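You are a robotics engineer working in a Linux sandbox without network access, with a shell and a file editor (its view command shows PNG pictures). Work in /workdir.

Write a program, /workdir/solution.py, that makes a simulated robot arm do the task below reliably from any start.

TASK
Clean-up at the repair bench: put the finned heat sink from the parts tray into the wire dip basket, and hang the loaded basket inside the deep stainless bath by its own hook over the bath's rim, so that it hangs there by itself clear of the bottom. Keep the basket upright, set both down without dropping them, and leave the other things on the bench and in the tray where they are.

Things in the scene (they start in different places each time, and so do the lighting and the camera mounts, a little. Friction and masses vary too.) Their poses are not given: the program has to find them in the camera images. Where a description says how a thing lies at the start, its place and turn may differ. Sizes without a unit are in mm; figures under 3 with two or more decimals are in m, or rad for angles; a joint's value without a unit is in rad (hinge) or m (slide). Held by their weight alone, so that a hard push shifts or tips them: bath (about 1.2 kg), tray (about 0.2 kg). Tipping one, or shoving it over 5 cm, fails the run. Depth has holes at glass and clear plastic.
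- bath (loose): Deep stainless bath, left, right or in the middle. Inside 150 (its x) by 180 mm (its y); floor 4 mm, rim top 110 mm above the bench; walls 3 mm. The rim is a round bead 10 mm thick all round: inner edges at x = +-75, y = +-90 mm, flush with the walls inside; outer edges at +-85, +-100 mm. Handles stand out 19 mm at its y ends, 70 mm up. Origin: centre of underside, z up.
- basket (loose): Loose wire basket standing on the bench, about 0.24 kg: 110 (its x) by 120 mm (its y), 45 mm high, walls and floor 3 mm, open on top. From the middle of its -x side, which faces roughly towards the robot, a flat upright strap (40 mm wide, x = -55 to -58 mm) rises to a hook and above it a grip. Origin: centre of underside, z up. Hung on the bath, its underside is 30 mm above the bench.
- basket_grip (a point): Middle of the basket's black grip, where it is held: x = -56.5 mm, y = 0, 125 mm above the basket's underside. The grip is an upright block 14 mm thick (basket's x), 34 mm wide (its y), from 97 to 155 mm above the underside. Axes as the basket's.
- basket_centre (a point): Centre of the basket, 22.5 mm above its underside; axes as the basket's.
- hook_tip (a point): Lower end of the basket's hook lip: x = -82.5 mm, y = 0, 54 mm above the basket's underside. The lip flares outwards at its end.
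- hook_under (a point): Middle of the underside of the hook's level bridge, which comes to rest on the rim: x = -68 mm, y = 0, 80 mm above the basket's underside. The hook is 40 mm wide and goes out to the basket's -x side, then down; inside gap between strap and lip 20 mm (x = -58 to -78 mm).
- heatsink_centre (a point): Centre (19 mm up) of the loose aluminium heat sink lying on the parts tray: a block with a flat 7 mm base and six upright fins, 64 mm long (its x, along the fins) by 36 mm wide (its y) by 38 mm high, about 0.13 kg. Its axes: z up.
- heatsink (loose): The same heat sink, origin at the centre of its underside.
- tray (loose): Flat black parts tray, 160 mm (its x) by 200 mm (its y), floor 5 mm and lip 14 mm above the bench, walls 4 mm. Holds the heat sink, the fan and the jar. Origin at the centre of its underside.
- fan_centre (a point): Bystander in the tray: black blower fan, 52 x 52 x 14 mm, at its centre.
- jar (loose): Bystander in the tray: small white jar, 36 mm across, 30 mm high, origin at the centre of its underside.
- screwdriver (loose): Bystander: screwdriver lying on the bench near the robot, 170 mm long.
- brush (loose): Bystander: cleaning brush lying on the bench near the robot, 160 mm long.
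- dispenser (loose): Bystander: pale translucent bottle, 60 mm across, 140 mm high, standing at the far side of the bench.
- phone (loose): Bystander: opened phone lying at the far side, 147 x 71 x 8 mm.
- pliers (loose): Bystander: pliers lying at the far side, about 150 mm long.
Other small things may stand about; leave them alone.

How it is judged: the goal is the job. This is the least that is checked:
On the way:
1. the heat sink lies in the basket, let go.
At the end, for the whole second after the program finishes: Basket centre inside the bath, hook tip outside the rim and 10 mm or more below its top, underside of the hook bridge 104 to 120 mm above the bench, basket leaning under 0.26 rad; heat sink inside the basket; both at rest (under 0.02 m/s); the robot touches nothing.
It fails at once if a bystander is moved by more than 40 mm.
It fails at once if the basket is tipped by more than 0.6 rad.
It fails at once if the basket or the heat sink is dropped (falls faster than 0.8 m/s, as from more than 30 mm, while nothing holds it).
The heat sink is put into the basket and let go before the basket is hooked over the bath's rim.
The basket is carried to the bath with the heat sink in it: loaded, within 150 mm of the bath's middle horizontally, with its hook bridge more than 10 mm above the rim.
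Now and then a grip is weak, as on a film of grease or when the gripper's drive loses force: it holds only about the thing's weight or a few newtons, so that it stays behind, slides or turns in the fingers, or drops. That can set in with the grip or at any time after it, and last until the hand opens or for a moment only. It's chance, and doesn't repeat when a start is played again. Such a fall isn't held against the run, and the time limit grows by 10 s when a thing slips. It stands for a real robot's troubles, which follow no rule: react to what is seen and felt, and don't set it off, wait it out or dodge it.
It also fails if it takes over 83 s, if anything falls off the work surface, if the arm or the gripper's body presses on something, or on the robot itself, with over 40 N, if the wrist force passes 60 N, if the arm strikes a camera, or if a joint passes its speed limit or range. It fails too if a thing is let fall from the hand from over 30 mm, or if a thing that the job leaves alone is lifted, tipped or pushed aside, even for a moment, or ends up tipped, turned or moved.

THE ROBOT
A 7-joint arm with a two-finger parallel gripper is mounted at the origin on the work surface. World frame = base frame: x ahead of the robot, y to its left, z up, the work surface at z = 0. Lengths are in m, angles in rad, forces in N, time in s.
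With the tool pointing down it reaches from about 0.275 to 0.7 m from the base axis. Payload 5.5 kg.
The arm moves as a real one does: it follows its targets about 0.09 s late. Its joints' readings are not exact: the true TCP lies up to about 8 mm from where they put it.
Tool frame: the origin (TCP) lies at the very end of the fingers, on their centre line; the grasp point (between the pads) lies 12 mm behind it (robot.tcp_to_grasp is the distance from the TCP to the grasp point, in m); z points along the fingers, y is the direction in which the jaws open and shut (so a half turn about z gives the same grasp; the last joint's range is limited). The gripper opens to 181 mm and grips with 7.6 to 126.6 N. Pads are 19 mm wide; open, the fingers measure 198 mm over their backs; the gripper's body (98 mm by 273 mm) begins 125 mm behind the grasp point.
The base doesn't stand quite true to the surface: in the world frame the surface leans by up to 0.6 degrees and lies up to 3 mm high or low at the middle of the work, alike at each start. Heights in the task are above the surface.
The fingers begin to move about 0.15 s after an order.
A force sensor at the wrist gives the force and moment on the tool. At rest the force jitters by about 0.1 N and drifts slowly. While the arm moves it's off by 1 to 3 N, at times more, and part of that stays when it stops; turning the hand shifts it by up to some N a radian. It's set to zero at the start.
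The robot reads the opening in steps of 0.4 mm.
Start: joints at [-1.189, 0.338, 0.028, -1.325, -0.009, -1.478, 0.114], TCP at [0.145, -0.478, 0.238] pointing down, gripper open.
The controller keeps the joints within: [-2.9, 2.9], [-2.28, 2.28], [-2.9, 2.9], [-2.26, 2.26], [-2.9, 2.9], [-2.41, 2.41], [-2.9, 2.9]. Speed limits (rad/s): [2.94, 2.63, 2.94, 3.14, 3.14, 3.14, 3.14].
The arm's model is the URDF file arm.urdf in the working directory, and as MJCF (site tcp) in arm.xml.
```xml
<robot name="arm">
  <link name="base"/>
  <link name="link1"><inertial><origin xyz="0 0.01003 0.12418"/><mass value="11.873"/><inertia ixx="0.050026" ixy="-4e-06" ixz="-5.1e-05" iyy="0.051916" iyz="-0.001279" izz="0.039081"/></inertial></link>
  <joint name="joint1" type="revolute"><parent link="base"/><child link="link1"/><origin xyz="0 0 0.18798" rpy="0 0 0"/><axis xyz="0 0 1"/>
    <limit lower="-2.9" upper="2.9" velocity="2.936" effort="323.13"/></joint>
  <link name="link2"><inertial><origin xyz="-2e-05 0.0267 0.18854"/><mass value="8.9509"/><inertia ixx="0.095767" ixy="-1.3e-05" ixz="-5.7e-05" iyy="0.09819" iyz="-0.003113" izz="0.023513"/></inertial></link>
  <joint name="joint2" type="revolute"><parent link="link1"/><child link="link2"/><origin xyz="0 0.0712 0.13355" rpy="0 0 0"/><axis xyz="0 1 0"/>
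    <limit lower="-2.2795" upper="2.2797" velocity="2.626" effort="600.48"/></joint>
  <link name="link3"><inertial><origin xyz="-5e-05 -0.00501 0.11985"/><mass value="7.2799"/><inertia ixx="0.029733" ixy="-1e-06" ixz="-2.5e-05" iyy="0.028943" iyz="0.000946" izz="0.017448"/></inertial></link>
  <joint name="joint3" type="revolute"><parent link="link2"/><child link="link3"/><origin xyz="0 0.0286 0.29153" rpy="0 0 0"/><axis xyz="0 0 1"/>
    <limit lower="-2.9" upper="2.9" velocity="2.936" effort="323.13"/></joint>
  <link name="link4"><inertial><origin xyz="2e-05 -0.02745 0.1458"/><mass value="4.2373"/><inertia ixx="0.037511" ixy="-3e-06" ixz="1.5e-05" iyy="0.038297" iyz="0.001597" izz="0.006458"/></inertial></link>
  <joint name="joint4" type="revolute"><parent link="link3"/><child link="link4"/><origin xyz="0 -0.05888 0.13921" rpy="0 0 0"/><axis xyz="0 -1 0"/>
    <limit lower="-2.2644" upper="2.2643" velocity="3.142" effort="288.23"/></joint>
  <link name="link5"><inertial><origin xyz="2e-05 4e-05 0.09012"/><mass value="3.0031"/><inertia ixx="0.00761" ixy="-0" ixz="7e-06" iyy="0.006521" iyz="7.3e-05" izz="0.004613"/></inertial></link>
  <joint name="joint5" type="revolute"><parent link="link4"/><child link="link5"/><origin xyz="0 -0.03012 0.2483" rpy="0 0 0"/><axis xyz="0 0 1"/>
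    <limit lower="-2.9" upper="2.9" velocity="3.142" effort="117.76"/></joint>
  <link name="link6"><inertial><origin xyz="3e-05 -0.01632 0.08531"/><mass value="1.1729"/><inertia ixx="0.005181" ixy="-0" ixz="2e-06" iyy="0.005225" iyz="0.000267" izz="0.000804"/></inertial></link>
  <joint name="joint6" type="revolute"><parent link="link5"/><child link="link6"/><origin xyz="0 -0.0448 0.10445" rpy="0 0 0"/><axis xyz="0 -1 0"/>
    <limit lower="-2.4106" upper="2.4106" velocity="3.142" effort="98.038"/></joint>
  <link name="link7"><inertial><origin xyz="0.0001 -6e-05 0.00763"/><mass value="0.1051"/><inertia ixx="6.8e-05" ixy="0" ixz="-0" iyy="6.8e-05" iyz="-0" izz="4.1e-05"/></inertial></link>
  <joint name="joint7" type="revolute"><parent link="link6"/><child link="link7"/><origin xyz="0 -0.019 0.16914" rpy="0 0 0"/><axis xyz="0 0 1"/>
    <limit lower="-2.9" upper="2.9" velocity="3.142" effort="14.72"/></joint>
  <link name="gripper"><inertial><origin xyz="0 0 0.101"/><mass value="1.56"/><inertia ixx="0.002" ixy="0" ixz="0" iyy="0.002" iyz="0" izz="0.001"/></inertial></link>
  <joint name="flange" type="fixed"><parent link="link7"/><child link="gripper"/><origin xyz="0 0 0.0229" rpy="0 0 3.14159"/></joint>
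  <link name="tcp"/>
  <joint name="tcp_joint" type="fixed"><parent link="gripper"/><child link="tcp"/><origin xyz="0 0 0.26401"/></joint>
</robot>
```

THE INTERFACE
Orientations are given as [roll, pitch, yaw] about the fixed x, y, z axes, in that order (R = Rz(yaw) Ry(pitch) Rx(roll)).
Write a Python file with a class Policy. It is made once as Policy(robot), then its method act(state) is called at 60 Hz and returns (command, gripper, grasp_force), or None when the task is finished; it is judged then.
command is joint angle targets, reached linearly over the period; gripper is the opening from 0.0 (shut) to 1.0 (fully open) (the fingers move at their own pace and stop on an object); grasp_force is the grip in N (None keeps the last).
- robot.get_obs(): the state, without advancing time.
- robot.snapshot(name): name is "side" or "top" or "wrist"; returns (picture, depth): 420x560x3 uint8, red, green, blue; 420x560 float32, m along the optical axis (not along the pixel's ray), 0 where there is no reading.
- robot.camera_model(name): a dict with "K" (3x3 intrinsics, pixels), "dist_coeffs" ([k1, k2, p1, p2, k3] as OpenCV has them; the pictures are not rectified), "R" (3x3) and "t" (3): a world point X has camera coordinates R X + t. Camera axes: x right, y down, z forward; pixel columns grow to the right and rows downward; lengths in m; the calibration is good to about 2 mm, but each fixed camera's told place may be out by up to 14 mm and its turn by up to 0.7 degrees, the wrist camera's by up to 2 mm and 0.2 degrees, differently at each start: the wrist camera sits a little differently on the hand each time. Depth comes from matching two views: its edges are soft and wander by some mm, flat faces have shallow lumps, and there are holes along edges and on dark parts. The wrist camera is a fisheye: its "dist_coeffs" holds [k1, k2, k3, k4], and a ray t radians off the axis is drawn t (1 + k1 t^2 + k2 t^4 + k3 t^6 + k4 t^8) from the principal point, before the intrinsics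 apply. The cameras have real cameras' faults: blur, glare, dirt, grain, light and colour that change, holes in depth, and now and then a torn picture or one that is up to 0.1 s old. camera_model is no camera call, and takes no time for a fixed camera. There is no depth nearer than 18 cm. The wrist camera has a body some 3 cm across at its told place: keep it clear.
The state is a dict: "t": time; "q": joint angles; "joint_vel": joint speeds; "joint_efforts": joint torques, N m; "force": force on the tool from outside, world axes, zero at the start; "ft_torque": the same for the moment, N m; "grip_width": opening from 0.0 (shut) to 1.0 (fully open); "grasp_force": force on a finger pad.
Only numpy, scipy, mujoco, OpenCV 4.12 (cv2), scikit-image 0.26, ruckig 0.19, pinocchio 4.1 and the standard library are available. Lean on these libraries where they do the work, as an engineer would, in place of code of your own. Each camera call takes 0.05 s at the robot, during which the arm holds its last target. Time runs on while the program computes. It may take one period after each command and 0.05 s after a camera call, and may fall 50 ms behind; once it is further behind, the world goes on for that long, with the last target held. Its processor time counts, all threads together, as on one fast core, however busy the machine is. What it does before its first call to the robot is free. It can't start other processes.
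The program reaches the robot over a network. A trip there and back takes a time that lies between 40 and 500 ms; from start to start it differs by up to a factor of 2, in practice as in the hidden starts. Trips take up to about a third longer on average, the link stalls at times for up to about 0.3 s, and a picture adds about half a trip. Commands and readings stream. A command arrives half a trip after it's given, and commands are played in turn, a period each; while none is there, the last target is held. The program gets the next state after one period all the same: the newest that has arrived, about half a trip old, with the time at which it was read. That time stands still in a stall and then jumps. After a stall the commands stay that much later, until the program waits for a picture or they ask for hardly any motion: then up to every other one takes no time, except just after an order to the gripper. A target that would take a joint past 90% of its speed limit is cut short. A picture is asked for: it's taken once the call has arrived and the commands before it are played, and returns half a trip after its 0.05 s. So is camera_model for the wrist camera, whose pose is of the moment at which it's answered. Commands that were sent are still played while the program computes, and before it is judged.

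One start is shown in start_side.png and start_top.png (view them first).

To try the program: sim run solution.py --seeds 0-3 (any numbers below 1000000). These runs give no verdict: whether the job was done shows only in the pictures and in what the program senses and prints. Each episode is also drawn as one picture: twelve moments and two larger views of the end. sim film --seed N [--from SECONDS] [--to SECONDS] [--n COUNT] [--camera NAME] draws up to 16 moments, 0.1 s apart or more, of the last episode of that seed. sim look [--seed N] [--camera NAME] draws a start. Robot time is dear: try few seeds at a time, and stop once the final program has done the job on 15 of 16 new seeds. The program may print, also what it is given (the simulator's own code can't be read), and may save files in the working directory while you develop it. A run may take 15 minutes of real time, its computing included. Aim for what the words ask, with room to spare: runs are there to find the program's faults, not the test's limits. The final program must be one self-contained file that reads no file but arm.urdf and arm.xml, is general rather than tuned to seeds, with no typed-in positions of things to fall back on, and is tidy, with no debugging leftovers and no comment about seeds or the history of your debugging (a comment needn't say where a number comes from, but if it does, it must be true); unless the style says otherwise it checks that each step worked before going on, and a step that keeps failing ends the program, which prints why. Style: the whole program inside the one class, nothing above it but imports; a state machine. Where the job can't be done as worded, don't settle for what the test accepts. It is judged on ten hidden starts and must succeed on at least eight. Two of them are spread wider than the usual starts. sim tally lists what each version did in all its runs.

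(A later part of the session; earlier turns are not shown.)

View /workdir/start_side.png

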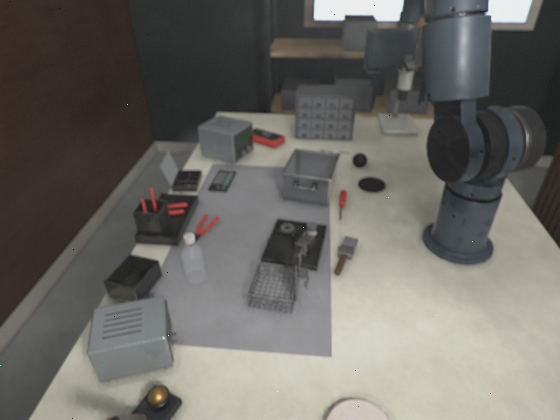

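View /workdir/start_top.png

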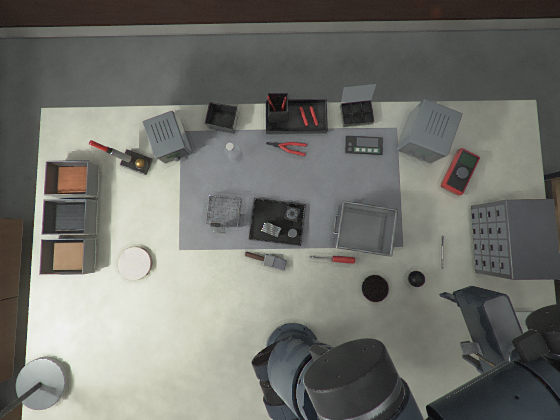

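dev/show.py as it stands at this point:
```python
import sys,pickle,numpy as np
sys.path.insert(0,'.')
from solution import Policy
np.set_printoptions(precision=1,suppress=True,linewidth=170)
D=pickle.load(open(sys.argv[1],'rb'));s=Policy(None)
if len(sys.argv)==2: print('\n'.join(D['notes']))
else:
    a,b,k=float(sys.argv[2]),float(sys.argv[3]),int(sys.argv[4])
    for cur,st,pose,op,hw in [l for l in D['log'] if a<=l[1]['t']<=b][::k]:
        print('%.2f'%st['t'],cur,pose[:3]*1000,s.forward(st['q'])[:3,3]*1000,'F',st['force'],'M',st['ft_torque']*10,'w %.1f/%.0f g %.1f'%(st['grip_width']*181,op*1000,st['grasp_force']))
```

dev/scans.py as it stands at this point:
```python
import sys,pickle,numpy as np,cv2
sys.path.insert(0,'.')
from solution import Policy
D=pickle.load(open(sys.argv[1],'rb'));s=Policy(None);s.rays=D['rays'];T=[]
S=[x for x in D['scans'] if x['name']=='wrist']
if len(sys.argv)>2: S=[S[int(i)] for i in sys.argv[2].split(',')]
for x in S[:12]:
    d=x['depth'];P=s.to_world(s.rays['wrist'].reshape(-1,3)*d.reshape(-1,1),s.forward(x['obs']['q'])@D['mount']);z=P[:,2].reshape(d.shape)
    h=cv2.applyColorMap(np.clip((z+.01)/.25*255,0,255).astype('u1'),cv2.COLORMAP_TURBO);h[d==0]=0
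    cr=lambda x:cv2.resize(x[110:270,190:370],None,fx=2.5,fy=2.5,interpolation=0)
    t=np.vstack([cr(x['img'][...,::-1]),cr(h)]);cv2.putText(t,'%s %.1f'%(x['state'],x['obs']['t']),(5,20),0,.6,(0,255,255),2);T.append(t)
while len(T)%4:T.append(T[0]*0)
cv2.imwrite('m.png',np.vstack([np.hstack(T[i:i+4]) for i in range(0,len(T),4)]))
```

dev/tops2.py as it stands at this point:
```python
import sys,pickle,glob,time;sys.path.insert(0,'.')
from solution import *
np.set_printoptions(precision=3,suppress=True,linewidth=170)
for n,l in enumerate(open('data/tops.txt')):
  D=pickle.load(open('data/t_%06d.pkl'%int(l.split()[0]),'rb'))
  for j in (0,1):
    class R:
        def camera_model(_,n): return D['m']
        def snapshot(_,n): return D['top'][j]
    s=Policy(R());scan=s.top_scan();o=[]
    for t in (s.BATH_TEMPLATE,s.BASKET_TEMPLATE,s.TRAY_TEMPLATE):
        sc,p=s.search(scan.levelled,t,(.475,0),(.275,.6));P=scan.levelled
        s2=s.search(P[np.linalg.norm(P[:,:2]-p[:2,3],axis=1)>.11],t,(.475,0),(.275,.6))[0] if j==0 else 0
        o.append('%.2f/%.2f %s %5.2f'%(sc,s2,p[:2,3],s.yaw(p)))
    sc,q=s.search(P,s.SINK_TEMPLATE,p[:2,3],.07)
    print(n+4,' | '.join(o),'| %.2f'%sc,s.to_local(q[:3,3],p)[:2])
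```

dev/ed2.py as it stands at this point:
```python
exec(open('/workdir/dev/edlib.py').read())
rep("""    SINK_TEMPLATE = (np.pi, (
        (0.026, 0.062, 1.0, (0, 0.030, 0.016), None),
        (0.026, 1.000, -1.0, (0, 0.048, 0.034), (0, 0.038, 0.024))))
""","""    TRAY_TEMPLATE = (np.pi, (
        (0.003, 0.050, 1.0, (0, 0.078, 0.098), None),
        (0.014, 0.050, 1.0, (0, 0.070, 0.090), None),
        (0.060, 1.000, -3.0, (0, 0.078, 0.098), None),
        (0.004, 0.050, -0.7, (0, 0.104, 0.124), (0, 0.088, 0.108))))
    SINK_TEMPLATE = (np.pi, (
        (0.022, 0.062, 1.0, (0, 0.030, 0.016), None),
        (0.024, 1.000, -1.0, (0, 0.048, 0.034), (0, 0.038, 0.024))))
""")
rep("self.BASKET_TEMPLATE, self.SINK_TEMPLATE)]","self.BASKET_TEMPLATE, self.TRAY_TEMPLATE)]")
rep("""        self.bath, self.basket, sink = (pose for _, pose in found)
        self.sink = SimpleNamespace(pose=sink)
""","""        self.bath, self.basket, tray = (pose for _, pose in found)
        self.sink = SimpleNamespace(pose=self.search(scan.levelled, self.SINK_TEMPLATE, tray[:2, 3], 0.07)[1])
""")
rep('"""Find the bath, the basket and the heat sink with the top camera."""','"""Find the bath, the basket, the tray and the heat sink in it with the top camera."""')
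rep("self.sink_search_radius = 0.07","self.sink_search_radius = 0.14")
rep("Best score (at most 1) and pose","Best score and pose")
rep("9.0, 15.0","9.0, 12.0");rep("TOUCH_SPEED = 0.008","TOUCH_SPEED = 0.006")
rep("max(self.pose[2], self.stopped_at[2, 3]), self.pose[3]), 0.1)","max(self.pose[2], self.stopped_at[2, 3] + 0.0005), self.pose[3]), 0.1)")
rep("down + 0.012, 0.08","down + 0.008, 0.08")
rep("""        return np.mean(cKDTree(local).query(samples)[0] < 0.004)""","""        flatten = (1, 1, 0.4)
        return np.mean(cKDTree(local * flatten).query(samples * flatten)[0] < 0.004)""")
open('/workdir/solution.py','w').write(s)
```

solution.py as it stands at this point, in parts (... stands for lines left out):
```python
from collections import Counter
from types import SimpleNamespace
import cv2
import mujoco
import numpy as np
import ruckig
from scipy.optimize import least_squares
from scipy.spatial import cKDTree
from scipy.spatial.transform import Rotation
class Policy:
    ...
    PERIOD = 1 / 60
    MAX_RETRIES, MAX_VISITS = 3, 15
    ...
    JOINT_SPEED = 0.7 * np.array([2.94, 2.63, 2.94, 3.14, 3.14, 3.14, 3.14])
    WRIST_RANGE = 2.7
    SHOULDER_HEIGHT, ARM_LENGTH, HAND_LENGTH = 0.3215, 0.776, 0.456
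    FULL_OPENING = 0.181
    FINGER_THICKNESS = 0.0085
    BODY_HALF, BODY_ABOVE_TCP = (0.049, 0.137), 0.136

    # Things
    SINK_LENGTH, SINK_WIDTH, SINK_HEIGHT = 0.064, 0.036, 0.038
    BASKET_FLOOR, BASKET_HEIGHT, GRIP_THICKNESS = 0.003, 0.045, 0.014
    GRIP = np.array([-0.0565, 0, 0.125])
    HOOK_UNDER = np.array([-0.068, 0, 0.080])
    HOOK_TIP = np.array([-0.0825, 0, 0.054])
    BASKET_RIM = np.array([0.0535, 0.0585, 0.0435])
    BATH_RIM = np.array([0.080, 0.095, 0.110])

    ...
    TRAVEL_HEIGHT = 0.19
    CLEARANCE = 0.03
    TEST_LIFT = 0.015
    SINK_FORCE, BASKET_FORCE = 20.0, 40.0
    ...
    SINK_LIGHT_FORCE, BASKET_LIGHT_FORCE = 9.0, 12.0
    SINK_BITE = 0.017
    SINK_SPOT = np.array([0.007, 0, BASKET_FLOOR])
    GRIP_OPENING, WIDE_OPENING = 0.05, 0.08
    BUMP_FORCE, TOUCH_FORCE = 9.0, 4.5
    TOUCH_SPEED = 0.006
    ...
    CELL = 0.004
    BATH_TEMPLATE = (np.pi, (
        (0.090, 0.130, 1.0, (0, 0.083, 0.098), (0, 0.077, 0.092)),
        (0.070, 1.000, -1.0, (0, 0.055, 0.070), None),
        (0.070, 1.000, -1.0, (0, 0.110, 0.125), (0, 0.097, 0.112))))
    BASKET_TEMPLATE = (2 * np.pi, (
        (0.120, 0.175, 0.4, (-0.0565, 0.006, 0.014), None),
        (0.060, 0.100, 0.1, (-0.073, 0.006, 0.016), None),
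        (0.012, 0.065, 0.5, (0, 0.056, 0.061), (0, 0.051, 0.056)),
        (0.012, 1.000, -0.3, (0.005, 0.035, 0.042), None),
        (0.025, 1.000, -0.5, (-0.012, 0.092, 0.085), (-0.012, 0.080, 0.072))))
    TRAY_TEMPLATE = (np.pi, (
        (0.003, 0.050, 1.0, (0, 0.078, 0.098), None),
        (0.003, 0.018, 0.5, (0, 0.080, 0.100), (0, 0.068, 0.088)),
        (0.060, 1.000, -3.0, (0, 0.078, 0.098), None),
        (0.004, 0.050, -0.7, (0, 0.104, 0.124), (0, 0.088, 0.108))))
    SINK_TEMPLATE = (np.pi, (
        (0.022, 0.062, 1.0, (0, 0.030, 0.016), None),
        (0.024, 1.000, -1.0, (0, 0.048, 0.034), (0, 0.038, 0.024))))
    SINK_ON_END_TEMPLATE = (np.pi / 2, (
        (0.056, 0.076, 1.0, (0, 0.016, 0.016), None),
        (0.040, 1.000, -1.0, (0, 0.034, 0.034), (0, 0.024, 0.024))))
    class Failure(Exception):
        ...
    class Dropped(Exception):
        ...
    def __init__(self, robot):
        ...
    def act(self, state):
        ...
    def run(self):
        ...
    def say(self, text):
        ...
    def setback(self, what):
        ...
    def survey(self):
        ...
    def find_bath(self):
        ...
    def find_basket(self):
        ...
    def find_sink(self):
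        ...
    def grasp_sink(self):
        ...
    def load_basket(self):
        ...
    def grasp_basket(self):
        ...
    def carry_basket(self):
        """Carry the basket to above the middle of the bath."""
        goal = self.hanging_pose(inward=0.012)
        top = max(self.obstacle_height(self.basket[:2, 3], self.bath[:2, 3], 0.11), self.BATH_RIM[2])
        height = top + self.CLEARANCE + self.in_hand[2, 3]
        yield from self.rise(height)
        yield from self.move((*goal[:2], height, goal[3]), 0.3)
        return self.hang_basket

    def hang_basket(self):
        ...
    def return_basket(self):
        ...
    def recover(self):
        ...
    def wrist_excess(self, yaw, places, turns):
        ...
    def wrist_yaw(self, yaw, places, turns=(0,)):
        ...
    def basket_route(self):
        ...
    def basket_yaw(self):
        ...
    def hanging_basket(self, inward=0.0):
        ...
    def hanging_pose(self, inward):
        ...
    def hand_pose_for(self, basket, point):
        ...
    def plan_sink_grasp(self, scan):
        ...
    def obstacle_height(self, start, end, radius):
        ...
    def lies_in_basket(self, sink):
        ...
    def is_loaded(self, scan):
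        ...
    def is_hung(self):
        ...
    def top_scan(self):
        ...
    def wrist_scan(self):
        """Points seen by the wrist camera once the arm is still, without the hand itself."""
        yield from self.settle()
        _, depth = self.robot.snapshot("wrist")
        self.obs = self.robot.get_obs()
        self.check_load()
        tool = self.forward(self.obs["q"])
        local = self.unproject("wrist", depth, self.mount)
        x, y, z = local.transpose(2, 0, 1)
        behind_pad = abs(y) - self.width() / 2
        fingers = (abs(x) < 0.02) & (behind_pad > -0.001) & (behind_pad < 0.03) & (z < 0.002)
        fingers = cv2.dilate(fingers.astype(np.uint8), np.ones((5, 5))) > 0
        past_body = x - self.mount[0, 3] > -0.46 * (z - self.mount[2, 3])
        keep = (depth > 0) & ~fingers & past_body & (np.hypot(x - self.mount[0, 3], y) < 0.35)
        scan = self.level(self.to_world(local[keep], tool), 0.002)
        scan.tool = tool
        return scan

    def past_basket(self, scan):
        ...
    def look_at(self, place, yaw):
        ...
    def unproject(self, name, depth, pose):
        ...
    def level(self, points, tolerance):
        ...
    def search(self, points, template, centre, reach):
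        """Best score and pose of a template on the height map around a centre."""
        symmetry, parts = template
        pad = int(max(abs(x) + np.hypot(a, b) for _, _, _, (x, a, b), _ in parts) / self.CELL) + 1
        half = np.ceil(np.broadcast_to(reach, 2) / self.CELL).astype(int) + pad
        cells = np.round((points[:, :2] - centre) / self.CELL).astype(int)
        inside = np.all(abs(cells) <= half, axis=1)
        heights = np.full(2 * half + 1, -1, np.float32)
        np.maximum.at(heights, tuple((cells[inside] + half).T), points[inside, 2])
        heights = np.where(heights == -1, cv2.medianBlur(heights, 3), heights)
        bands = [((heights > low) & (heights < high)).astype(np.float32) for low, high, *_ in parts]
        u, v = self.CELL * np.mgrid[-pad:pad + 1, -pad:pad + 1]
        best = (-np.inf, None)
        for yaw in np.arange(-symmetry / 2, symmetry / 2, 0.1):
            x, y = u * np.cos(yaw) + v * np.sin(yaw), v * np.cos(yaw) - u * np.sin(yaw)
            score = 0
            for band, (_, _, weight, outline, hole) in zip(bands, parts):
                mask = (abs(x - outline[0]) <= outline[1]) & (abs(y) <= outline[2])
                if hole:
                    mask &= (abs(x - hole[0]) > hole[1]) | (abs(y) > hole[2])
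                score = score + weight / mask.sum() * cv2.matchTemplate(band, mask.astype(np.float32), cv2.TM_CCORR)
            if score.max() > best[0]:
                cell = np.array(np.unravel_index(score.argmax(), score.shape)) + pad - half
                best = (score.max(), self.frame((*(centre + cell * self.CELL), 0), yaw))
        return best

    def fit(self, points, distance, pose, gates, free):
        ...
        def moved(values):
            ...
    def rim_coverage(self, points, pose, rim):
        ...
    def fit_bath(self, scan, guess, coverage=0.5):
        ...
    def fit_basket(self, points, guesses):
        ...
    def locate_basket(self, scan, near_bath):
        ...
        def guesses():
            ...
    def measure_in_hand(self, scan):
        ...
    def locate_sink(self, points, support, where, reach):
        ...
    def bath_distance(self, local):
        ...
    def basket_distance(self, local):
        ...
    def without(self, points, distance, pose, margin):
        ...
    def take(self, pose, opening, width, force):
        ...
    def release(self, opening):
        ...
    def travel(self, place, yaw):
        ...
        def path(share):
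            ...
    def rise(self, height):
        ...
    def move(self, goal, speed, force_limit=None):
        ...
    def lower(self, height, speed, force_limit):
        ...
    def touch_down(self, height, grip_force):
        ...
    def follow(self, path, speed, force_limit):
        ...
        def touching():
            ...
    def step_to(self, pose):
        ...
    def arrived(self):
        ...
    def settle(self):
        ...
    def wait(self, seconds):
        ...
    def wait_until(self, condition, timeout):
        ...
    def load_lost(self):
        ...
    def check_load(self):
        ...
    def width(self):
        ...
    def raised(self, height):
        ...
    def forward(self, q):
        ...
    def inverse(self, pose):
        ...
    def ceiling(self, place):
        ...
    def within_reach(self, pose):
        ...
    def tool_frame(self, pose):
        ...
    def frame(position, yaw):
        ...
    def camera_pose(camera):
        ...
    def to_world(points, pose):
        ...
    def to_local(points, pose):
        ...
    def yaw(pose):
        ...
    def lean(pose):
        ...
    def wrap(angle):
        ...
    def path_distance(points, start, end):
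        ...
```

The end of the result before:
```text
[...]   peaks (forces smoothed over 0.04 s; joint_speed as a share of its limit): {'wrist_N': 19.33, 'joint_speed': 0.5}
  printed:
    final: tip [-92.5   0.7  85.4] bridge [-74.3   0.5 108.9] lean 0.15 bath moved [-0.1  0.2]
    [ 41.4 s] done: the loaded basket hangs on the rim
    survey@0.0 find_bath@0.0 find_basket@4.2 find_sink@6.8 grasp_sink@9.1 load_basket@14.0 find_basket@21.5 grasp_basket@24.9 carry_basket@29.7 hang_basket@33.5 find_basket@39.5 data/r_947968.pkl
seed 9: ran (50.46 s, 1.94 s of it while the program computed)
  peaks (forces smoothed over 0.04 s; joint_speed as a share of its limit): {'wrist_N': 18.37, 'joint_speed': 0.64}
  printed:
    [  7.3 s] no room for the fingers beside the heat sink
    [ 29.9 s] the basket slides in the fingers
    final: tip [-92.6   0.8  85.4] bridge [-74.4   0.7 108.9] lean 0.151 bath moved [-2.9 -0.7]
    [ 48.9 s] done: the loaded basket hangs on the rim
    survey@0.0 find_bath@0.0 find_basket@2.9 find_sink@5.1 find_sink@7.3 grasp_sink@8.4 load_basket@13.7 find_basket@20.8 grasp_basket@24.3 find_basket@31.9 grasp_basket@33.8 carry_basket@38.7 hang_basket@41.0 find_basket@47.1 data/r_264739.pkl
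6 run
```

```bash
cd /workdir; python dev/show.py data/r_189202.pkl 11.2 14.4 6;  python dev/show.py data/r_264739.pkl | sed -n 9,40p; python dev/show.py data/r_264739.pkl 28.2 32 6; python dev/scans.py data/r_264739.pkl 2,3,5,6,7,8,9,10
```

View /workdir/m.png

```text
11.20 grasp_sink [507.  144.4  18.3] [506.6 143.9  19.8] F [-0.1 -5.6 -0.5] M [-3.6  0.2  2.3] w 59.9/60 g 0.0
11.30 grasp_sink [507.  144.4  18.3] [506.5 143.8  17.9] F [-0.5 -5.3 -0.3] M [-3.5  0.3  2.2] w 59.9/0 g 0.0
11.38 grasp_sink [507.  144.4  18.3] [506.7 143.9  17.8] F [-0.1 -5.4 -0.2] M [-3.5  0.1  2.2] w 59.9/0 g 0.0
11.50 grasp_sink [507.  144.4  18.3] [506.7 143.9  17.8] F [-0.3 -5.7 -0.3] M [-3.5  0.2  2.2] w 59.9/0 g 0.0
11.60 grasp_sink [507.  144.4  18.3] [506.7 144.1  17.8] F [-0.4 -5.2  0. ] M [-3.3  0.1  2.1] w 54.0/0 g 0.0
11.69 grasp_sink [507.  144.4  18.3] [506.6 144.3  17.8] F [-0.2 -5.2  2.9] M [0.3 6.1 2.2] w 36.5/0 g 2.0
11.80 grasp_sink [507.  144.4  18.3] [506.6 144.3  17.8] F [-0.3 -5.8 -0. ] M [-3.9  0.1  2.2] w 35.7/0 g 20.0
11.90 grasp_sink [507.  144.4  18.4] [506.6 144.3  17.8] F [-0.2 -5.6  0.2] M [-3.3  0.7  2.1] w 36.1/0 g 12.6
12.00 grasp_sink [507.  144.4  20.4] [506.6 144.3  17.8] F [-0.4 -5.5  0.1] M [-3.   0.9  2.1] w 36.1/0 g 8.0
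12.09 grasp_sink [507.  144.4  24.7] [506.6 144.3  17.8] F [-0.3 -5.4  0.1] M [-3.1  0.9  2.1] w 36.1/0 g 7.9
12.19 grasp_sink [507.  144.4  29.8] [506.6 144.3  17.9] F [-0.3 -5.3 -1. ] M [-3.3  0.8  2.2] w 36.1/0 g 7.9
12.30 grasp_sink [507.  144.4  32.7] [504.1 143.3  19.9] F [-0.8 -4.9 -1.1] M [-3.5 -0.1  2.4] w 36.1/0 g 7.9
12.40 grasp_sink [507.  144.4  33.3] [502.9 142.8  25.3] F [-0.5 -6.1 -0. ] M [-3.7  1.1  2.4] w 36.1/0 g 7.9
12.48 grasp_sink [507.  144.4  33.3] [505.4 143.8  30.6] F [ 0.  -5.1 -0.3] M [-3.3  0.4  2.1] w 35.7/0 g 7.9
12.81 grasp_sink [507.  144.4  33.3] [506.8 145.   33.7] F [-0.6 -5.7 -0.9] M [-3.6  0.7  2.3] w 35.7/0 g 20.0
12.90 grasp_sink [507.  144.4  33. ] [507.  145.1  33.9] F [-0.8 -5.5 -1. ] M [-3.5  0.7  2.3] w 35.7/0 g 9.0
13.01 grasp_sink [507.  144.4  32.6] [507.1 145.1  33.9] F [-0.5 -5.9 -1.2] M [-3.6  0.5  2.3] w 35.7/0 g 9.0
13.11 grasp_sink [507.  144.4  32. ] [507.1 145.1  33.9] F [-0.7 -5.8 -1.2] M [-3.7  0.5  2.3] w 35.7/0 g 9.0
13.21 grasp_sink [507.  144.4  31.4] [507.1 145.1  33.9] F [-0.4 -5.7 -1.3] M [-3.6  0.5  2.3] w 35.7/0 g 9.0
13.31 grasp_sink [507.  144.4  30.8] [507.1 145.1  33.9] F [-0.3 -5.8 -1.1] M [-3.6  0.2  2.3] w 35.7/0 g 9.0
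13.39 grasp_sink [507.  144.4  30.2] [506.8 145.   33.4] F [-0.7 -6.  -1. ] M [-3.7  0.4  2.3] w 35.7/0 g 9.0
13.51 grasp_sink [507.  144.4  29.7] [507.3 145.2  32.2] F [-3.7 -5.6 18.1] M [-1.9 10.6  2.4] w 35.7/0 g 9.0
13.60 grasp_sink [507.  144.4  30.6] [507.5 145.3  31.8] F [-4.2 -5.3 16.9] M [-2.7 11.   2.2] w 35.7/0 g 9.0
13.71 grasp_sink [507.  144.4  32.7] [507.9 145.4  31.6] F [-4.4 -6.4 17.5] M [-5.8 11.3  2.2] w 35.7/0 g 9.0
13.81 grasp_sink [507.  144.4  32.8] [507.9 145.4  31.5] F [-3.7 -6.5 17.8] M [-5.2 10.3  2.2] w 35.7/37 g 9.0
13.91 grasp_sink [507.  144.4  32.8] [507.9 145.4  31.5] F [-4.  -6.5 17.9] M [-5.2 10.3  2.3] w 35.7/44 g 9.0
14.01 grasp_sink [507.  144.4  32.8] [507.9 145.4  31.5] F [-4.  -6.5 18. ] M [-5.2 10.4  2.2] w 35.7/51 g 9.0
14.10 grasp_sink [507.  144.4  32.8] [507.8 145.4  31.4] F [-1.1 -5.1 -1.4] M [-3.3  0.9  2.2] w 36.1/58 g 0.0
14.21 grasp_sink [507.  144.4  32.8] [507.8 145.4  31.5] F [-0.  -5.2  0.2] M [-3.3 -0.1  2.2] w 42.1/60 g 0.0
14.31 grasp_sink [507.  144.4  32.8] [507.1 145.1  31.5] F [-0.2 -5.6 -0.2] M [-3.6  0.2  2.2] w 48.8/60 g 0.0
5.1 search 2 0.0 [-0.008  0.012] -0.071
5.1 search 2 0.0 [-0.008  0.04 ] -0.485
7.3 search 2 0.697 [0.619 0.208] 0.529
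8.4 search 2 0.639 [0.619 0.213] 0.429
12.1 lower 0.06 False 0.0
17.8 lower 0.08 False 0.0
20.3 lower 0.006 True 2.689
24.3 search 5 0.675 [ 0.53  -0.097] -0.142
24.3 cover basket 0.958 [529.104 -95.093  -2.848] -0.133 0.008
24.3 search 2 0.736 [0.012 0.004] 0.129
28.3 lower 0.06 False 0.0
29.9 cover basket 0.792 [ 5.2819e+02 -9.5235e+01 -7.2000e-02] -0.142 0.01
29.9 inhand 0.012708362199333988 grip [ 0.784  0.494 -4.295] hook [ 0.49  12.397 40.599] 0.01
31.1 lower 0.006 True 15.598
33.8 search 5 0.733 [ 0.524 -0.095] -0.142
33.8 cover basket 1.0 [525.255 -94.585  -3.13 ] -0.139 0.011
33.8 search 2 0.835 [0.008 0.004] -0.071
37.1 lower 0.06 False 0.0
38.7 cover basket 0.792 [525.054 -94.972  13.11 ] -0.137 0.004
38.7 inhand -0.0005720464840729134 grip [ -0.213   0.51  -17.298] hook [-0.233 12.19  27.656] 0.004
41.4 cover basket 0.792 [ 526.595 -291.281  142.242] 0.116 0.01
41.4 inhand 0.000543290428833193 grip [ -0.105   0.176 -17.188] hook [-0.055 12.206 27.673] 0.01
41.4 search 2 0.95 [0.012 0.004] -0.071
41.4 cover bath 0.438 [ 525.578 -290.181   -2.174] 0.116 0.004
44.4 lower 0.03 False 0.0
45.9 lower 0.006 True 3.969
48.9 cover bath 0.896 [ 524.956 -290.567   -2.17 ] 0.116 0.004
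48.9 cover basket 0.896 [ 505.923 -292.333   17.537] 0.111 0.154
48.9 search 2 0.802 [0.016 0.   ] 0.029
28.20 grasp_basket [474.  -87.3 106.1] [473.9 -87.2 109.7] F [-0.9 -1.4 -0.8] M [ 0.   0.2 -0.1] w 49.9/50 g 0.0
28.29 grasp_basket [474.  -87.3 106.1] [473.6 -87.2 106.5] F [-0.8 -1.8 -1. ] M [ 0.   0.1 -0.1] w 49.9/50 g 0.0
28.39 grasp_basket [474.  -87.3 106.1] [473.8 -87.2 105.6] F [-0.7 -1.1  0.1] M [ 0.   0.1 -0.1] w 49.9/0 g 0.0
28.49 grasp_basket [474.  -87.3 106.1] [473.9 -87.2 105.6] F [-0.8 -1.5  0.1] M [-0.   0.  -0.2] w 49.9/0 g 0.0
28.59 grasp_basket [474.  -87.3 106.1] [473.9 -87.2 105.6] F [-0.8 -1.4  0.2] M [-0.   0.1 -0.1] w 49.9/0 g 0.0
28.70 grasp_basket [474.  -87.3 106.1] [473.9 -87.2 105.6] F [-1.  -1.3  0. ] M [-0.   0.1 -0.1] w 35.0/0 g 0.0
28.79 grasp_basket [474.  -87.3 106.1] [473.9 -87.2 105.7] F [ 3.3 -1.8 -0.4] M [-0.6 -4.8 -0.1] w 15.6/0 g 0.1
28.90 grasp_basket [474.  -87.3 106.1] [474.  -87.2 105.7] F [-0.7 -1.5  4. ] M [-0.2  0.4 -0.2] w 13.8/0 g 40.0
29.00 grasp_basket [474.  -87.3 106.2] [474.  -87.2 105.7] F [ 0.3 -1.6  1.2] M [-0.3 -1.5 -0.2] w 13.8/0 g 22.5
29.10 grasp_basket [474.  -87.3 108.1] [474.  -87.2 105.6] F [-0.1 -1.6  0.6] M [-0.3 -1.4 -0.1] w 14.1/0 g 4.7
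29.19 grasp_basket [474.  -87.3 112.4] [474.  -87.2 105.6] F [ 0.1 -1.5  0.4] M [-0.3 -1.4 -0.1] w 14.1/0 g 4.6
29.30 grasp_basket [474.  -87.3 117.5] [473.9 -87.2 105.7] F [ 1.2 -2.  -0.1] M [-0.3 -3.3 -0.1] w 14.1/0 g 4.6
29.40 grasp_basket [474.  -87.3 120.4] [469.8 -86.9 107.1] F [-0.9 -1.1 -1.9] M [-0.1 -0.1 -0.1] w 14.1/0 g 4.6
29.50 grasp_basket [474.  -87.3 121.1] [471.  -87.  113.5] F [-1.7 -1.5 -0.7] M [ 0.1  1.3 -0.1] w 14.1/0 g 4.6
29.60 grasp_basket [474.  -87.3 121.1] [473.6 -87.2 119.2] F [-0.3 -2.4 -2.3] M [ 0.2  1.3 -0.2] w 13.8/0 g 40.0
29.97 grasp_basket [474.  -87.3 121. ] [474.  -87.2 121.2] F [-0.8 -1.2 -3.4] M [ 0.1  1.6 -0.1] w 13.8/0 g 40.0
30.08 grasp_basket [474.  -87.3 120.8] [474.1 -87.2 121.3] F [-1.2 -1.5 -3.1] M [ 0.2  2.4 -0.1] w 13.8/0 g 12.0
30.18 grasp_basket [474.  -87.3 120.4] [474.2 -87.3 121.3] F [-0.7 -1.4 -3.5] M [ 0.2  1.8 -0.1] w 13.8/0 g 12.0
30.28 grasp_basket [474.  -87.3 119.8] [474.2 -87.3 121.3] F [-0.4 -1.2 -3.4] M [ 0.1  1.5 -0.1] w 13.8/0 g 12.0
30.38 grasp_basket [474.  -87.3 119.2] [474.2 -87.3 121.3] F [-0.9 -1.5 -3.6] M [ 0.1  1.8 -0.1] w 13.8/0 g 12.0
30.48 grasp_basket [474.  -87.3 118.6] [474.3 -87.3 121.4] F [ 0.9 -1.7 -1.4] M [ -1.1 -10.3  -0.2] w 13.8/0 g 11.7
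30.57 grasp_basket [474.  -87.3 118. ] [474.3 -87.3 121.4] F [-1.3 -1.4 -0.2] M [0.1 1.7 0. ] w 13.8/0 g 12.0
30.68 grasp_basket [474.  -87.3 117.4] [475.7 -87.4 121.3] F [-1.4 -1.4  1.1] M [ 0.4  3.9 -0. ] w 14.1/0 g 12.0
30.78 grasp_basket [474.  -87.3 117.3] [476.6 -87.4 120.7] F [-1.8 -1.2  1.2] M [ 0.5  4.3 -0.1] w 14.1/0 g 12.0
30.88 grasp_basket [474.  -87.3 119.6] [476.9 -87.5 119.7] F [-0.6 -1.5  1.5] M [ 0.2  2.  -0.1] w 14.1/0 g 12.0
30.98 grasp_basket [474.  -87.3 121.6] [475.6 -87.4 118.3] F [ 0.4 -1.2  0.4] M [-0.4 -2.5 -0.1] w 13.8/0 g 12.0
31.07 grasp_basket [474.  -87.3 121.7] [475.6 -87.4 118.2] F [-0.2 -1.   0.1] M [-0.2 -0.1 -0.1] w 13.8/16 g 12.0
31.18 grasp_basket [474.  -87.3 121.7] [473.  -87.2 118.3] F [-0.9 -1.   3.3] M [-0.1 -2.6 -0.1] w 13.8/23 g 12.0
31.28 grasp_basket [474.  -87.3 121.7] [471.9 -87.1 118.3] F [ 0.5 -1.   3.6] M [-0.3 -5.  -0.1] w 13.8/30 g 12.0
31.38 grasp_basket [474.  -87.3 121.7] [471.2 -87.  118.3] F [-1.1 -1.4 -0.4] M [-0.1  0.  -0.1] w 15.6/37 g 0.0
31.48 grasp_basket [474.  -87.3 121.7] [471.6 -87.1 119.1] F [-1.2 -1.5 -0. ] M [-0.  0. -0.] w 21.2/44 g 0.0
31.57 grasp_basket [474.  -87.3 121.7] [473.1 -87.2 120.5] F [-0.5 -1.2 -0.5] M [-0.  -0.1 -0.1] w 27.9/50 g 0.0
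31.68 grasp_basket [474.  -87.3 121.7] [473.6 -87.2 121.1] F [-1.1 -1.4 -0.3] M [-0.   0.1 -0.1] w 34.3/50 g 0.0
31.78 grasp_basket [474.  -87.3 121.7] [473.8 -87.2 121.4] F [-1.  -1.5 -0.5] M [-0.   0.1 -0.1] w 42.1/50 g 0.0
31.88 find_basket [474.  -87.3 121.7] [473.9 -87.2 121.4] F [-1.1 -1.5 -0.2] M [-0.1  0.2 -0.1] w 48.0/50 g 0.0
31.98 find_basket [474.  -87.3 124. ] [474.  -87.2 121.5] F [-1.  -1.5 -0.4] M [-0.1  0.1 -0.1] w 49.9/50 g 0.0
```

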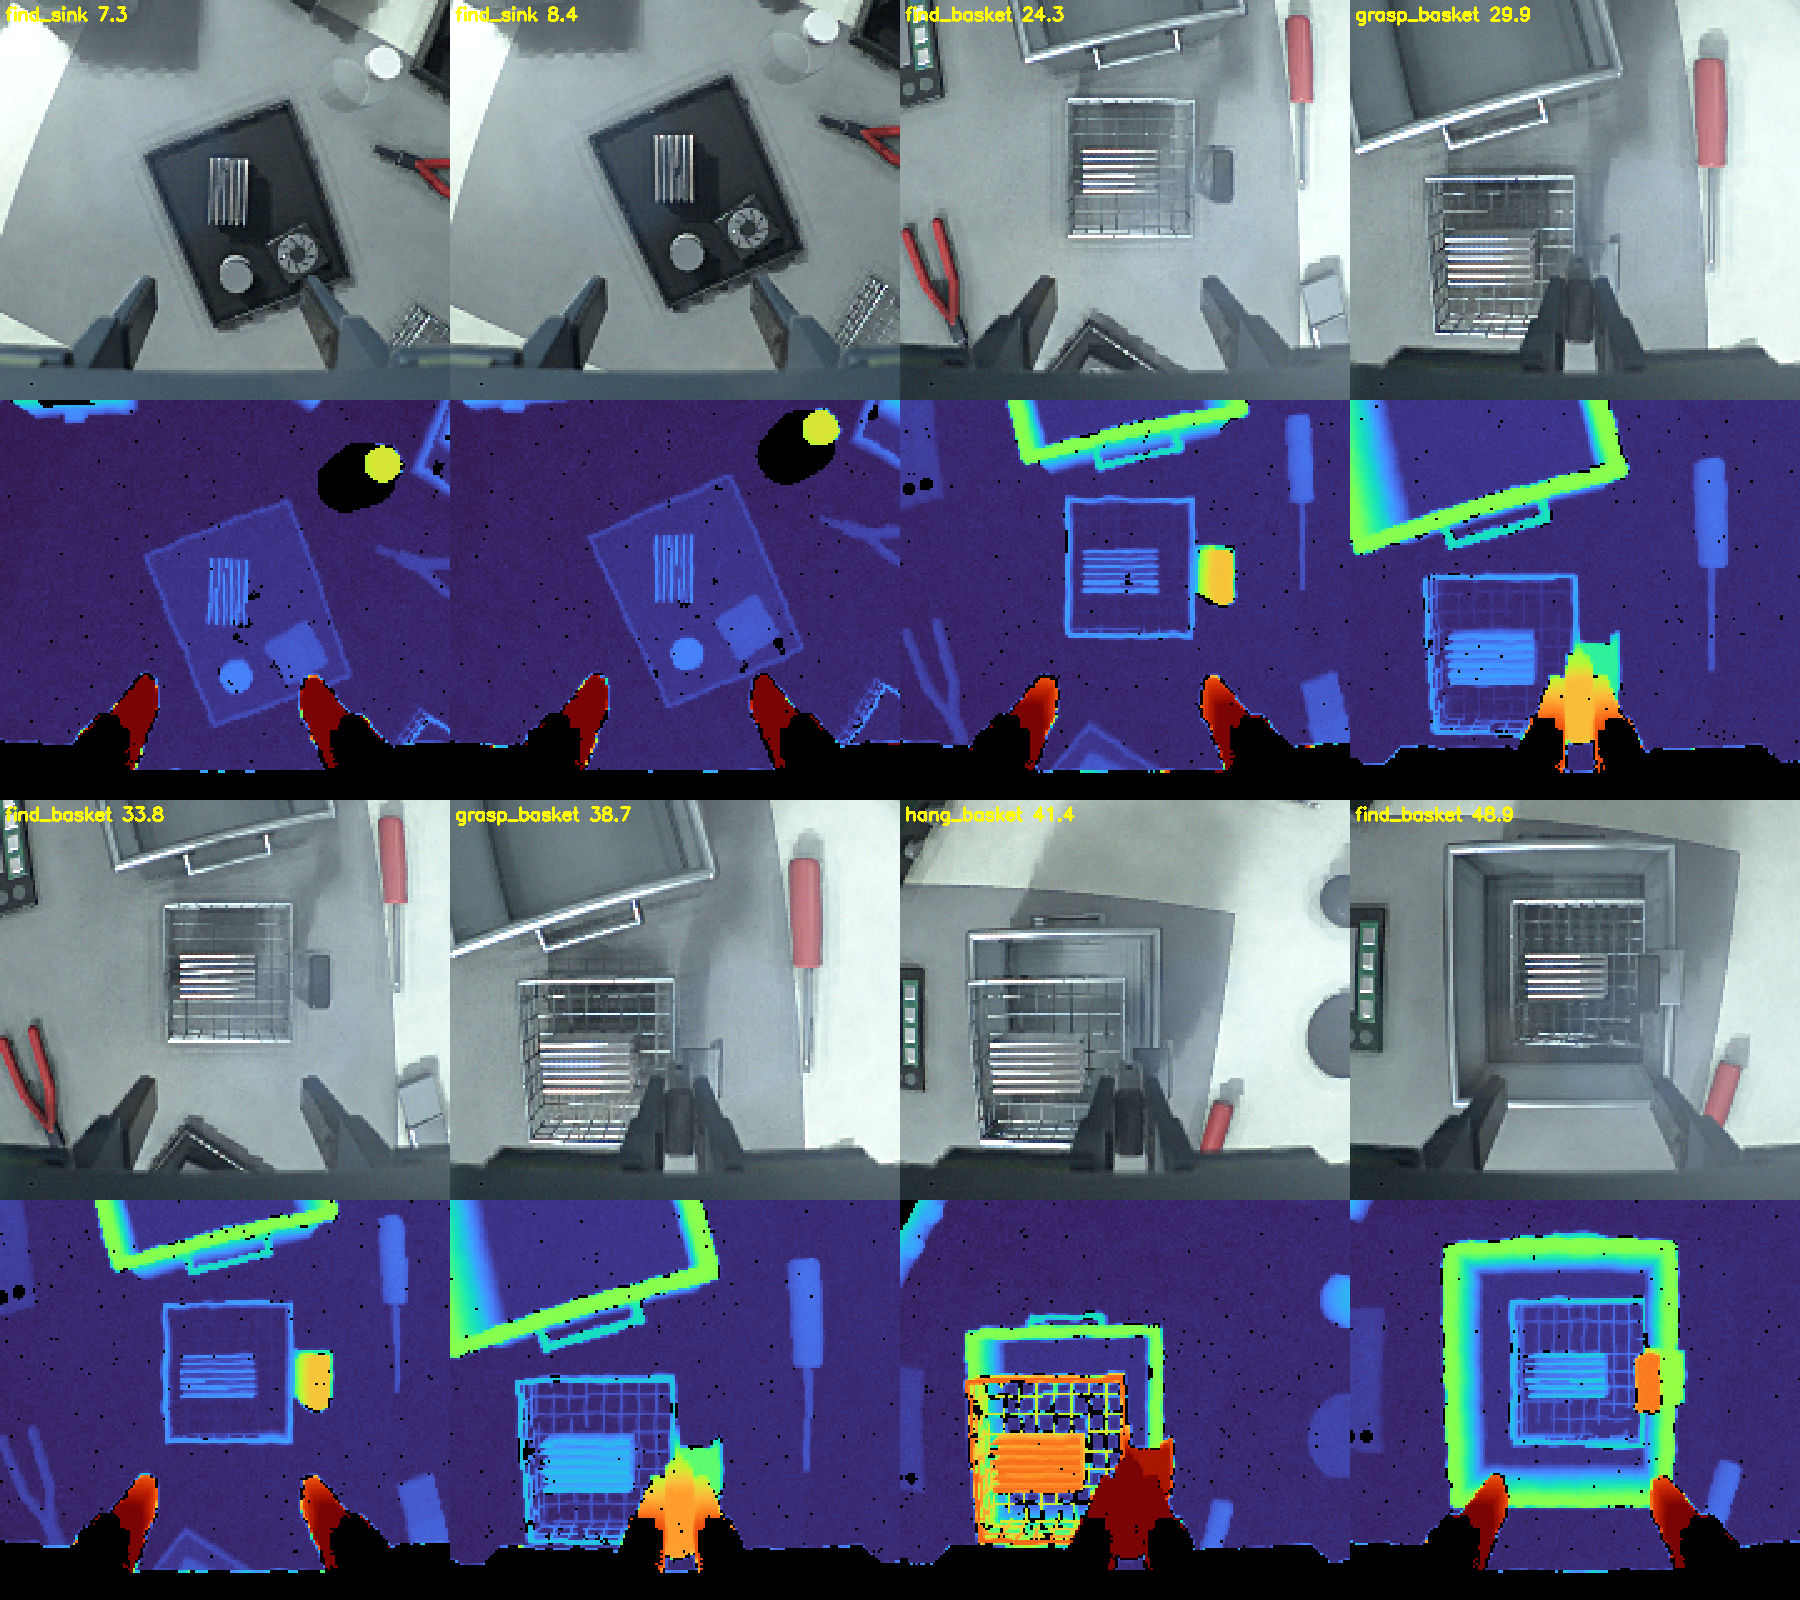

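```bash
cd /workdir; cat > dev/replay.py <<'E'
import sys,pickle,glob,time;sys.path.insert(0,'.')
from solution import *
np.set_printoptions(precision=4,suppress=True,linewidth=170)
def load(D,x):
    class R:
        def snapshot(_,n): return x['img'],x['depth']
        def get_obs(_): return x['obs']
    s=Policy(R());s.rays=D['rays'];s.mount=D['mount'];s.settle=lambda:iter(());s.bath,s.basket,s.in_hand=x['bath'],x['basket'],x['in_hand']
    try: next(s.wrist_scan())
    except StopIteration as e: scan=e.value
    s.pose=np.append(scan.tool[:3,3],s.yaw(scan.tool));return s,scan
if __name__=='__main__':
  for f in sorted(glob.glob('data/r_*')):
    D=pickle.load(open(f,'rb'))
    for x in D['scans']:
        if x['state']!='find_sink':continue
        s,scan=load(D,x);w=(scan.tool@s.mount)[:2,3];k=s.sink=s.locate_sink(scan.points,scan.bench,w,.14)
        if k is None: print(f,'none');continue
        tcp=k.pose[:3,3]-(0,0,s.SINK_BITE);L=s.to_local(scan.points,s.frame(tcp,s.yaw(k.pose)));X,Y,Z=L.T
        body=(abs(X)<.049)&(abs(Y)<.137)&(Z>.136);fi=(abs(X)<.013)&(abs(Y)>.022)&(abs(Y)<.042+.1*Z)&(Z>-.002)
        print(f,'%.2f'%s.search(scan.levelled,s.SINK_TEMPLATE,w,.14)[0],s.to_local(k.pose[:3,3],scan.bench),'%.3f'%s.yaw(k.pose),body.sum(),fi.sum(),s.plan_sink_grasp(scan) is not None,s.to_local(scan.points[body|fi],scan.tool)[:4].tolist() and s.to_local(scan.points[body|fi],scan.tool)[:4])
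E
python dev/replay.py
```

```text
data/r_086478.pkl 0.81 [0.457  0.4143 0.0406] 0.354 0 0 True []
data/r_147337.pkl 0.72 [0.456  0.4107 0.0398] -0.231 0 0 True []
data/r_189202.pkl 0.75 [0.5068 0.1443 0.0395] 1.029 0 0 True []
data/r_189202.pkl 0.79 [0.5073 0.1434 0.04  ] 1.029 0 0 True []
data/r_201051.pkl 0.71 [0.5241 0.3022 0.0397] -0.566 0 0 True []
data/r_240217.pkl 0.72 [ 0.612  -0.2785  0.0399] 0.529 2 0 True [[ 0.0019 -0.0385 -0.0575]
 [ 0.0011 -0.0384 -0.0586]]
data/r_264739.pkl 0.69 [0.6186 0.2086 0.0393] 0.384 32 0 False [[-0.0016 -0.0402  0.0081]
 [ 0.0039 -0.0382 -0.0136]
 [-0.0003 -0.0389 -0.0006]
 [ 0.0043 -0.0382 -0.0307]]
data/r_264739.pkl 0.64 [0.6188 0.2092 0.0391] 0.379 0 0 True []
data/r_276092.pkl 0.75 [ 0.5571 -0.1735  0.0393] -1.001 0 0 True []
data/r_947968.pkl 0.70 [0.5837 0.0912 0.0399] -0.471 0 0 True []
data/r_964162.pkl 0.74 [ 0.678  -0.0476  0.0391] 0.179 0 0 True []
```

```bash
cd /workdir; cat > dev/ed3.py <<'E'
exec(open('/workdir/dev/edlib.py').read())
rep("(abs(x) < 0.02) & (behind_pad > -0.001) & (behind_pad < 0.03) & (z < 0.002)","(abs(x) < 0.02) & (behind_pad > -0.004) & (behind_pad < 0.03) & (z < 0.004)")
rep("""        bands = [((heights > low)""","""        # Thin fins leave gaps in what stands well above the bench; close them.
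        closed = cv2.morphologyEx(heights, cv2.MORPH_CLOSE, np.ones((3, 3)))
        heights = np.where(closed > 0.022, closed, heights)
        bands = [((heights > low)""")
rep("""        height = top + self.CLEARANCE + self.in_hand[2, 3]
""","""        height = top + self.GRIP_TOP  # clears it even if the grip slides to the fingertips
""")
rep("BASKET_FLOOR, BASKET_HEIGHT, GRIP_THICKNESS = 0.003, 0.045, 0.014","BASKET_FLOOR, BASKET_HEIGHT = 0.003, 0.045\n    GRIP_THICKNESS, GRIP_TOP = 0.014, 0.155")
rep("9.0, 12.0","9.0, 14.0")
open('/workdir/solution.py','w').write(s)
E
python dev/ed3.py; python dev/replay.py; python dev/tops2.py | awk 'NR%2'
```

```text
data/r_086478.pkl 1.00 [0.457  0.4143 0.0405] 0.359 0 0 True []
data/r_147337.pkl 0.99 [0.456  0.4108 0.0397] -0.241 0 0 True []
data/r_189202.pkl 1.00 [0.5068 0.1443 0.0395] 1.029 0 0 True []
data/r_189202.pkl 1.00 [0.5072 0.1435 0.04  ] 1.039 0 0 True []
data/r_201051.pkl 1.00 [0.5241 0.3022 0.0397] -0.566 0 0 True []
data/r_240217.pkl 1.00 [ 0.612  -0.2785  0.0399] 0.529 0 0 True []
data/r_264739.pkl 1.00 [0.6186 0.2087 0.0396] 0.379 0 0 True []
data/r_264739.pkl 1.00 [0.6188 0.2092 0.0394] 0.374 0 0 True []
data/r_276092.pkl 1.00 [ 0.5571 -0.1735  0.0393] -0.996 0 0 True []
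data/r_947968.pkl 1.00 [0.5837 0.0913 0.0401] -0.466 0 0 True []
data/r_964162.pkl 1.00 [ 0.678  -0.0475  0.0391] 0.164 0 0 True []
4 0.85/0.20 [0.519 0.256] -0.17 | 0.86/0.40 [0.535 0.   ]  0.06 | 1.21/0.62 [ 0.551 -0.208] -0.07 | 0.94 [-0.003  0.04 ]
5 0.78/0.20 [ 0.487 -0.336] -0.07 | 0.81/0.41 [0.611 0.348] -0.24 | 1.25/0.66 [0.503 0.108]  0.03 | 0.82 [0.005 0.032]
6 0.79/0.23 [ 0.527 -0.328] -0.07 | 0.78/0.39 [0.611 0.18 ] -0.54 | 1.22/0.64 [ 0.691 -0.084] -0.17 | 0.98 [-0.017  0.029]
7 0.79/0.20 [ 0.571 -0.268] -0.07 | 0.81/0.41 [ 0.623 -0.016]  0.56 | 1.28/0.74 [0.511 0.26 ] -0.37 | 1.00 [-0.001  0.047]
8 0.85/0.22 [0.419 0.272]  0.13 | 0.81/0.41 [ 0.539 -0.4  ] -0.14 | 1.23/0.66 [0.591 0.036] -0.27 | 0.98 [-0.014  0.05 ]
9 0.84/0.20 [ 0.543 -0.284]  0.13 | 0.75/0.42 [ 0.547 -0.088] -0.14 | 1.28/0.68 [0.623 0.188] -0.77 | 0.97 [-0.011  0.04 ]
10 0.88/0.19 [ 0.487 -0.356] -0.17 | 0.79/0.39 [0.551 0.012]  0.56 | 1.27/0.66 [0.499 0.308]  0.43 | 0.98 [-0.012  0.023]
11 0.84/0.19 [0.431 0.404] -0.17 | 0.88/0.40 [ 0.507 -0.304] -0.54 | 1.25/0.52 [0.411 0.1  ]  0.23 | 1.00 [-0.012  0.036]
12 0.78/0.15 [ 0.555 -0.28 ] -0.17 | 0.83/0.39 [0.543 0.072] -0.04 | 1.30/0.54 [0.451 0.424]  0.53 | 0.98 [0.016 0.028]
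13 0.79/0.20 [ 0.551 -0.38 ] -0.07 | 0.78/0.41 [ 0.583 -0.056] -0.54 | 1.31/0.62 [0.535 0.26 ]  0.13 | 0.99 [0.008 0.027]
14 0.69/0.17 [ 0.631 -0.052]  0.13 | 0.73/0.41 [ 0.487 -0.284]  0.26 | 1.29/0.66 [0.479 0.192] -0.07 | 1.00 [0.005 0.036]
15 0.84/0.21 [0.535 0.42 ] -0.17 | 0.83/0.43 [ 0.467 -0.232] -0.54 | 1.19/0.63 [0.611 0.056]  0.03 | 0.99 [0.006 0.052]
16 0.93/0.26 [ 0.459 -0.332] -0.07 | 0.74/0.42 [ 0.543 -0.004]  0.36 | 1.21/0.63 [0.591 0.348]  0.23 | 1.00 [0.006 0.044]
17 0.84/0.21 [0.543 0.292] -0.07 | 0.74/0.44 [ 0.507 -0.396] -0.04 | 1.21/0.69 [ 0.499 -0.104] -0.37 | 0.87 [0.01  0.051]
18 0.83/0.21 [0.583 0.344] -0.17 | 0.73/0.40 [ 0.511 -0.252]  0.16 | 1.22/0.58 [ 0.547 -0.028] -0.17 | 0.97 [-0.004  0.044]
19 0.87/0.23 [0.451 0.056] -0.17 | 0.77/0.40 [ 0.427 -0.376] -0.14 | 1.30/0.64 [0.535 0.32 ] -0.27 | 0.99 [0.008 0.048]
20 0.74/0.19 [0.531 0.172]  0.03 | 0.76/0.39 [ 0.567 -0.364]  0.06 | 1.18/0.68 [ 0.435 -0.092] -0.37 | 0.92 [-0.018  0.036]
21 0.88/0.21 [ 0.451 -0.368] -0.17 | 0.79/0.41 [0.655 0.324] -0.24 | 1.25/0.64 [ 0.623 -0.072]  0.03 | 1.00 [-0.019  0.029]
22 0.78/0.21 [ 0.387 -0.3  ]  0.03 | 0.72/0.40 [0.527 0.3  ]  0.06 | 1.30/0.64 [0.567 0.036] -0.57 | 0.98 [-0.006  0.039]
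23 0.86/0.21 [0.483 0.26 ] -0.17 | 0.68/0.40 [0.579 0.012]  0.06 | 1.31/0.67 [ 0.459 -0.276] -0.27 | 0.98 [-0.03   0.017]
24 0.78/0.21 [0.447 0.34 ]  0.03 | 0.86/0.40 [0.491 0.104] -0.44 | 1.26/0.64 [ 0.587 -0.18 ]  0.23 | 1.00 [0.009 0.022]
25 0.73/0.19 [ 0.455 -0.208] -0.07 | 0.73/0.42 [ 0.583 -0.02 ]  0.06 | 1.36/0.65 [0.491 0.204]  0.23 | 0.99 [-0.025  0.035]
26 0.78/0.17 [ 0.439 -0.088]  0.03 | 0.84/0.41 [ 0.555 -0.344] -0.24 | 1.30/0.68 [0.507 0.176] -0.47 | 1.00 [-0.018  0.027]
27 0.86/0.25 [0.523 0.32 ] -0.07 | 0.80/0.40 [0.571 0.108]  0.16 | 1.24/0.68 [ 0.563 -0.176] -0.37 | 0.93 [-0.006  0.036]
28 0.76/0.18 [0.567 0.084] -0.17 | 0.84/0.39 [ 0.627 -0.34 ]  0.06 | 1.28/0.65 [0.471 0.328]  0.63 | 1.00 [-0.021  0.025]
29 0.77/0.20 [0.587 0.28 ] -0.07 | 0.82/0.40 [0.535 0.028]  0.36 | 1.24/0.63 [ 0.599 -0.192]  0.73 | 0.98 [-0.002  0.04 ]
30 0.85/0.23 [ 0.499 -0.384]  0.03 | 0.81/0.43 [0.439 0.276] -0.24 | 1.24/0.68 [ 0.539 -0.004] -0.17 | 0.62 [0.004 0.021]
31 0.73/0.19 [ 0.607 -0.312] -0.07 | 0.80/0.39 [0.667 0.028]  0.06 | 1.32/0.63 [0.555 0.336]  0.23 | 1.00 [-0.02   0.038]
32 0.87/0.22 [0.451 0.368] -0.07 | 0.88/0.43 [ 0.635 -0.192]  0.36 | 1.32/0.64 [0.495 0.104]  0.33 | 0.97 [-0.004  0.027]
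33 0.76/0.16 [ 0.499 -0.268] -0.07 | 0.83/0.43 [ 0.535 -0.076]  0.06 | 1.33/0.65 [0.587 0.288] -0.47 | 0.76 [0.016 0.031]
```

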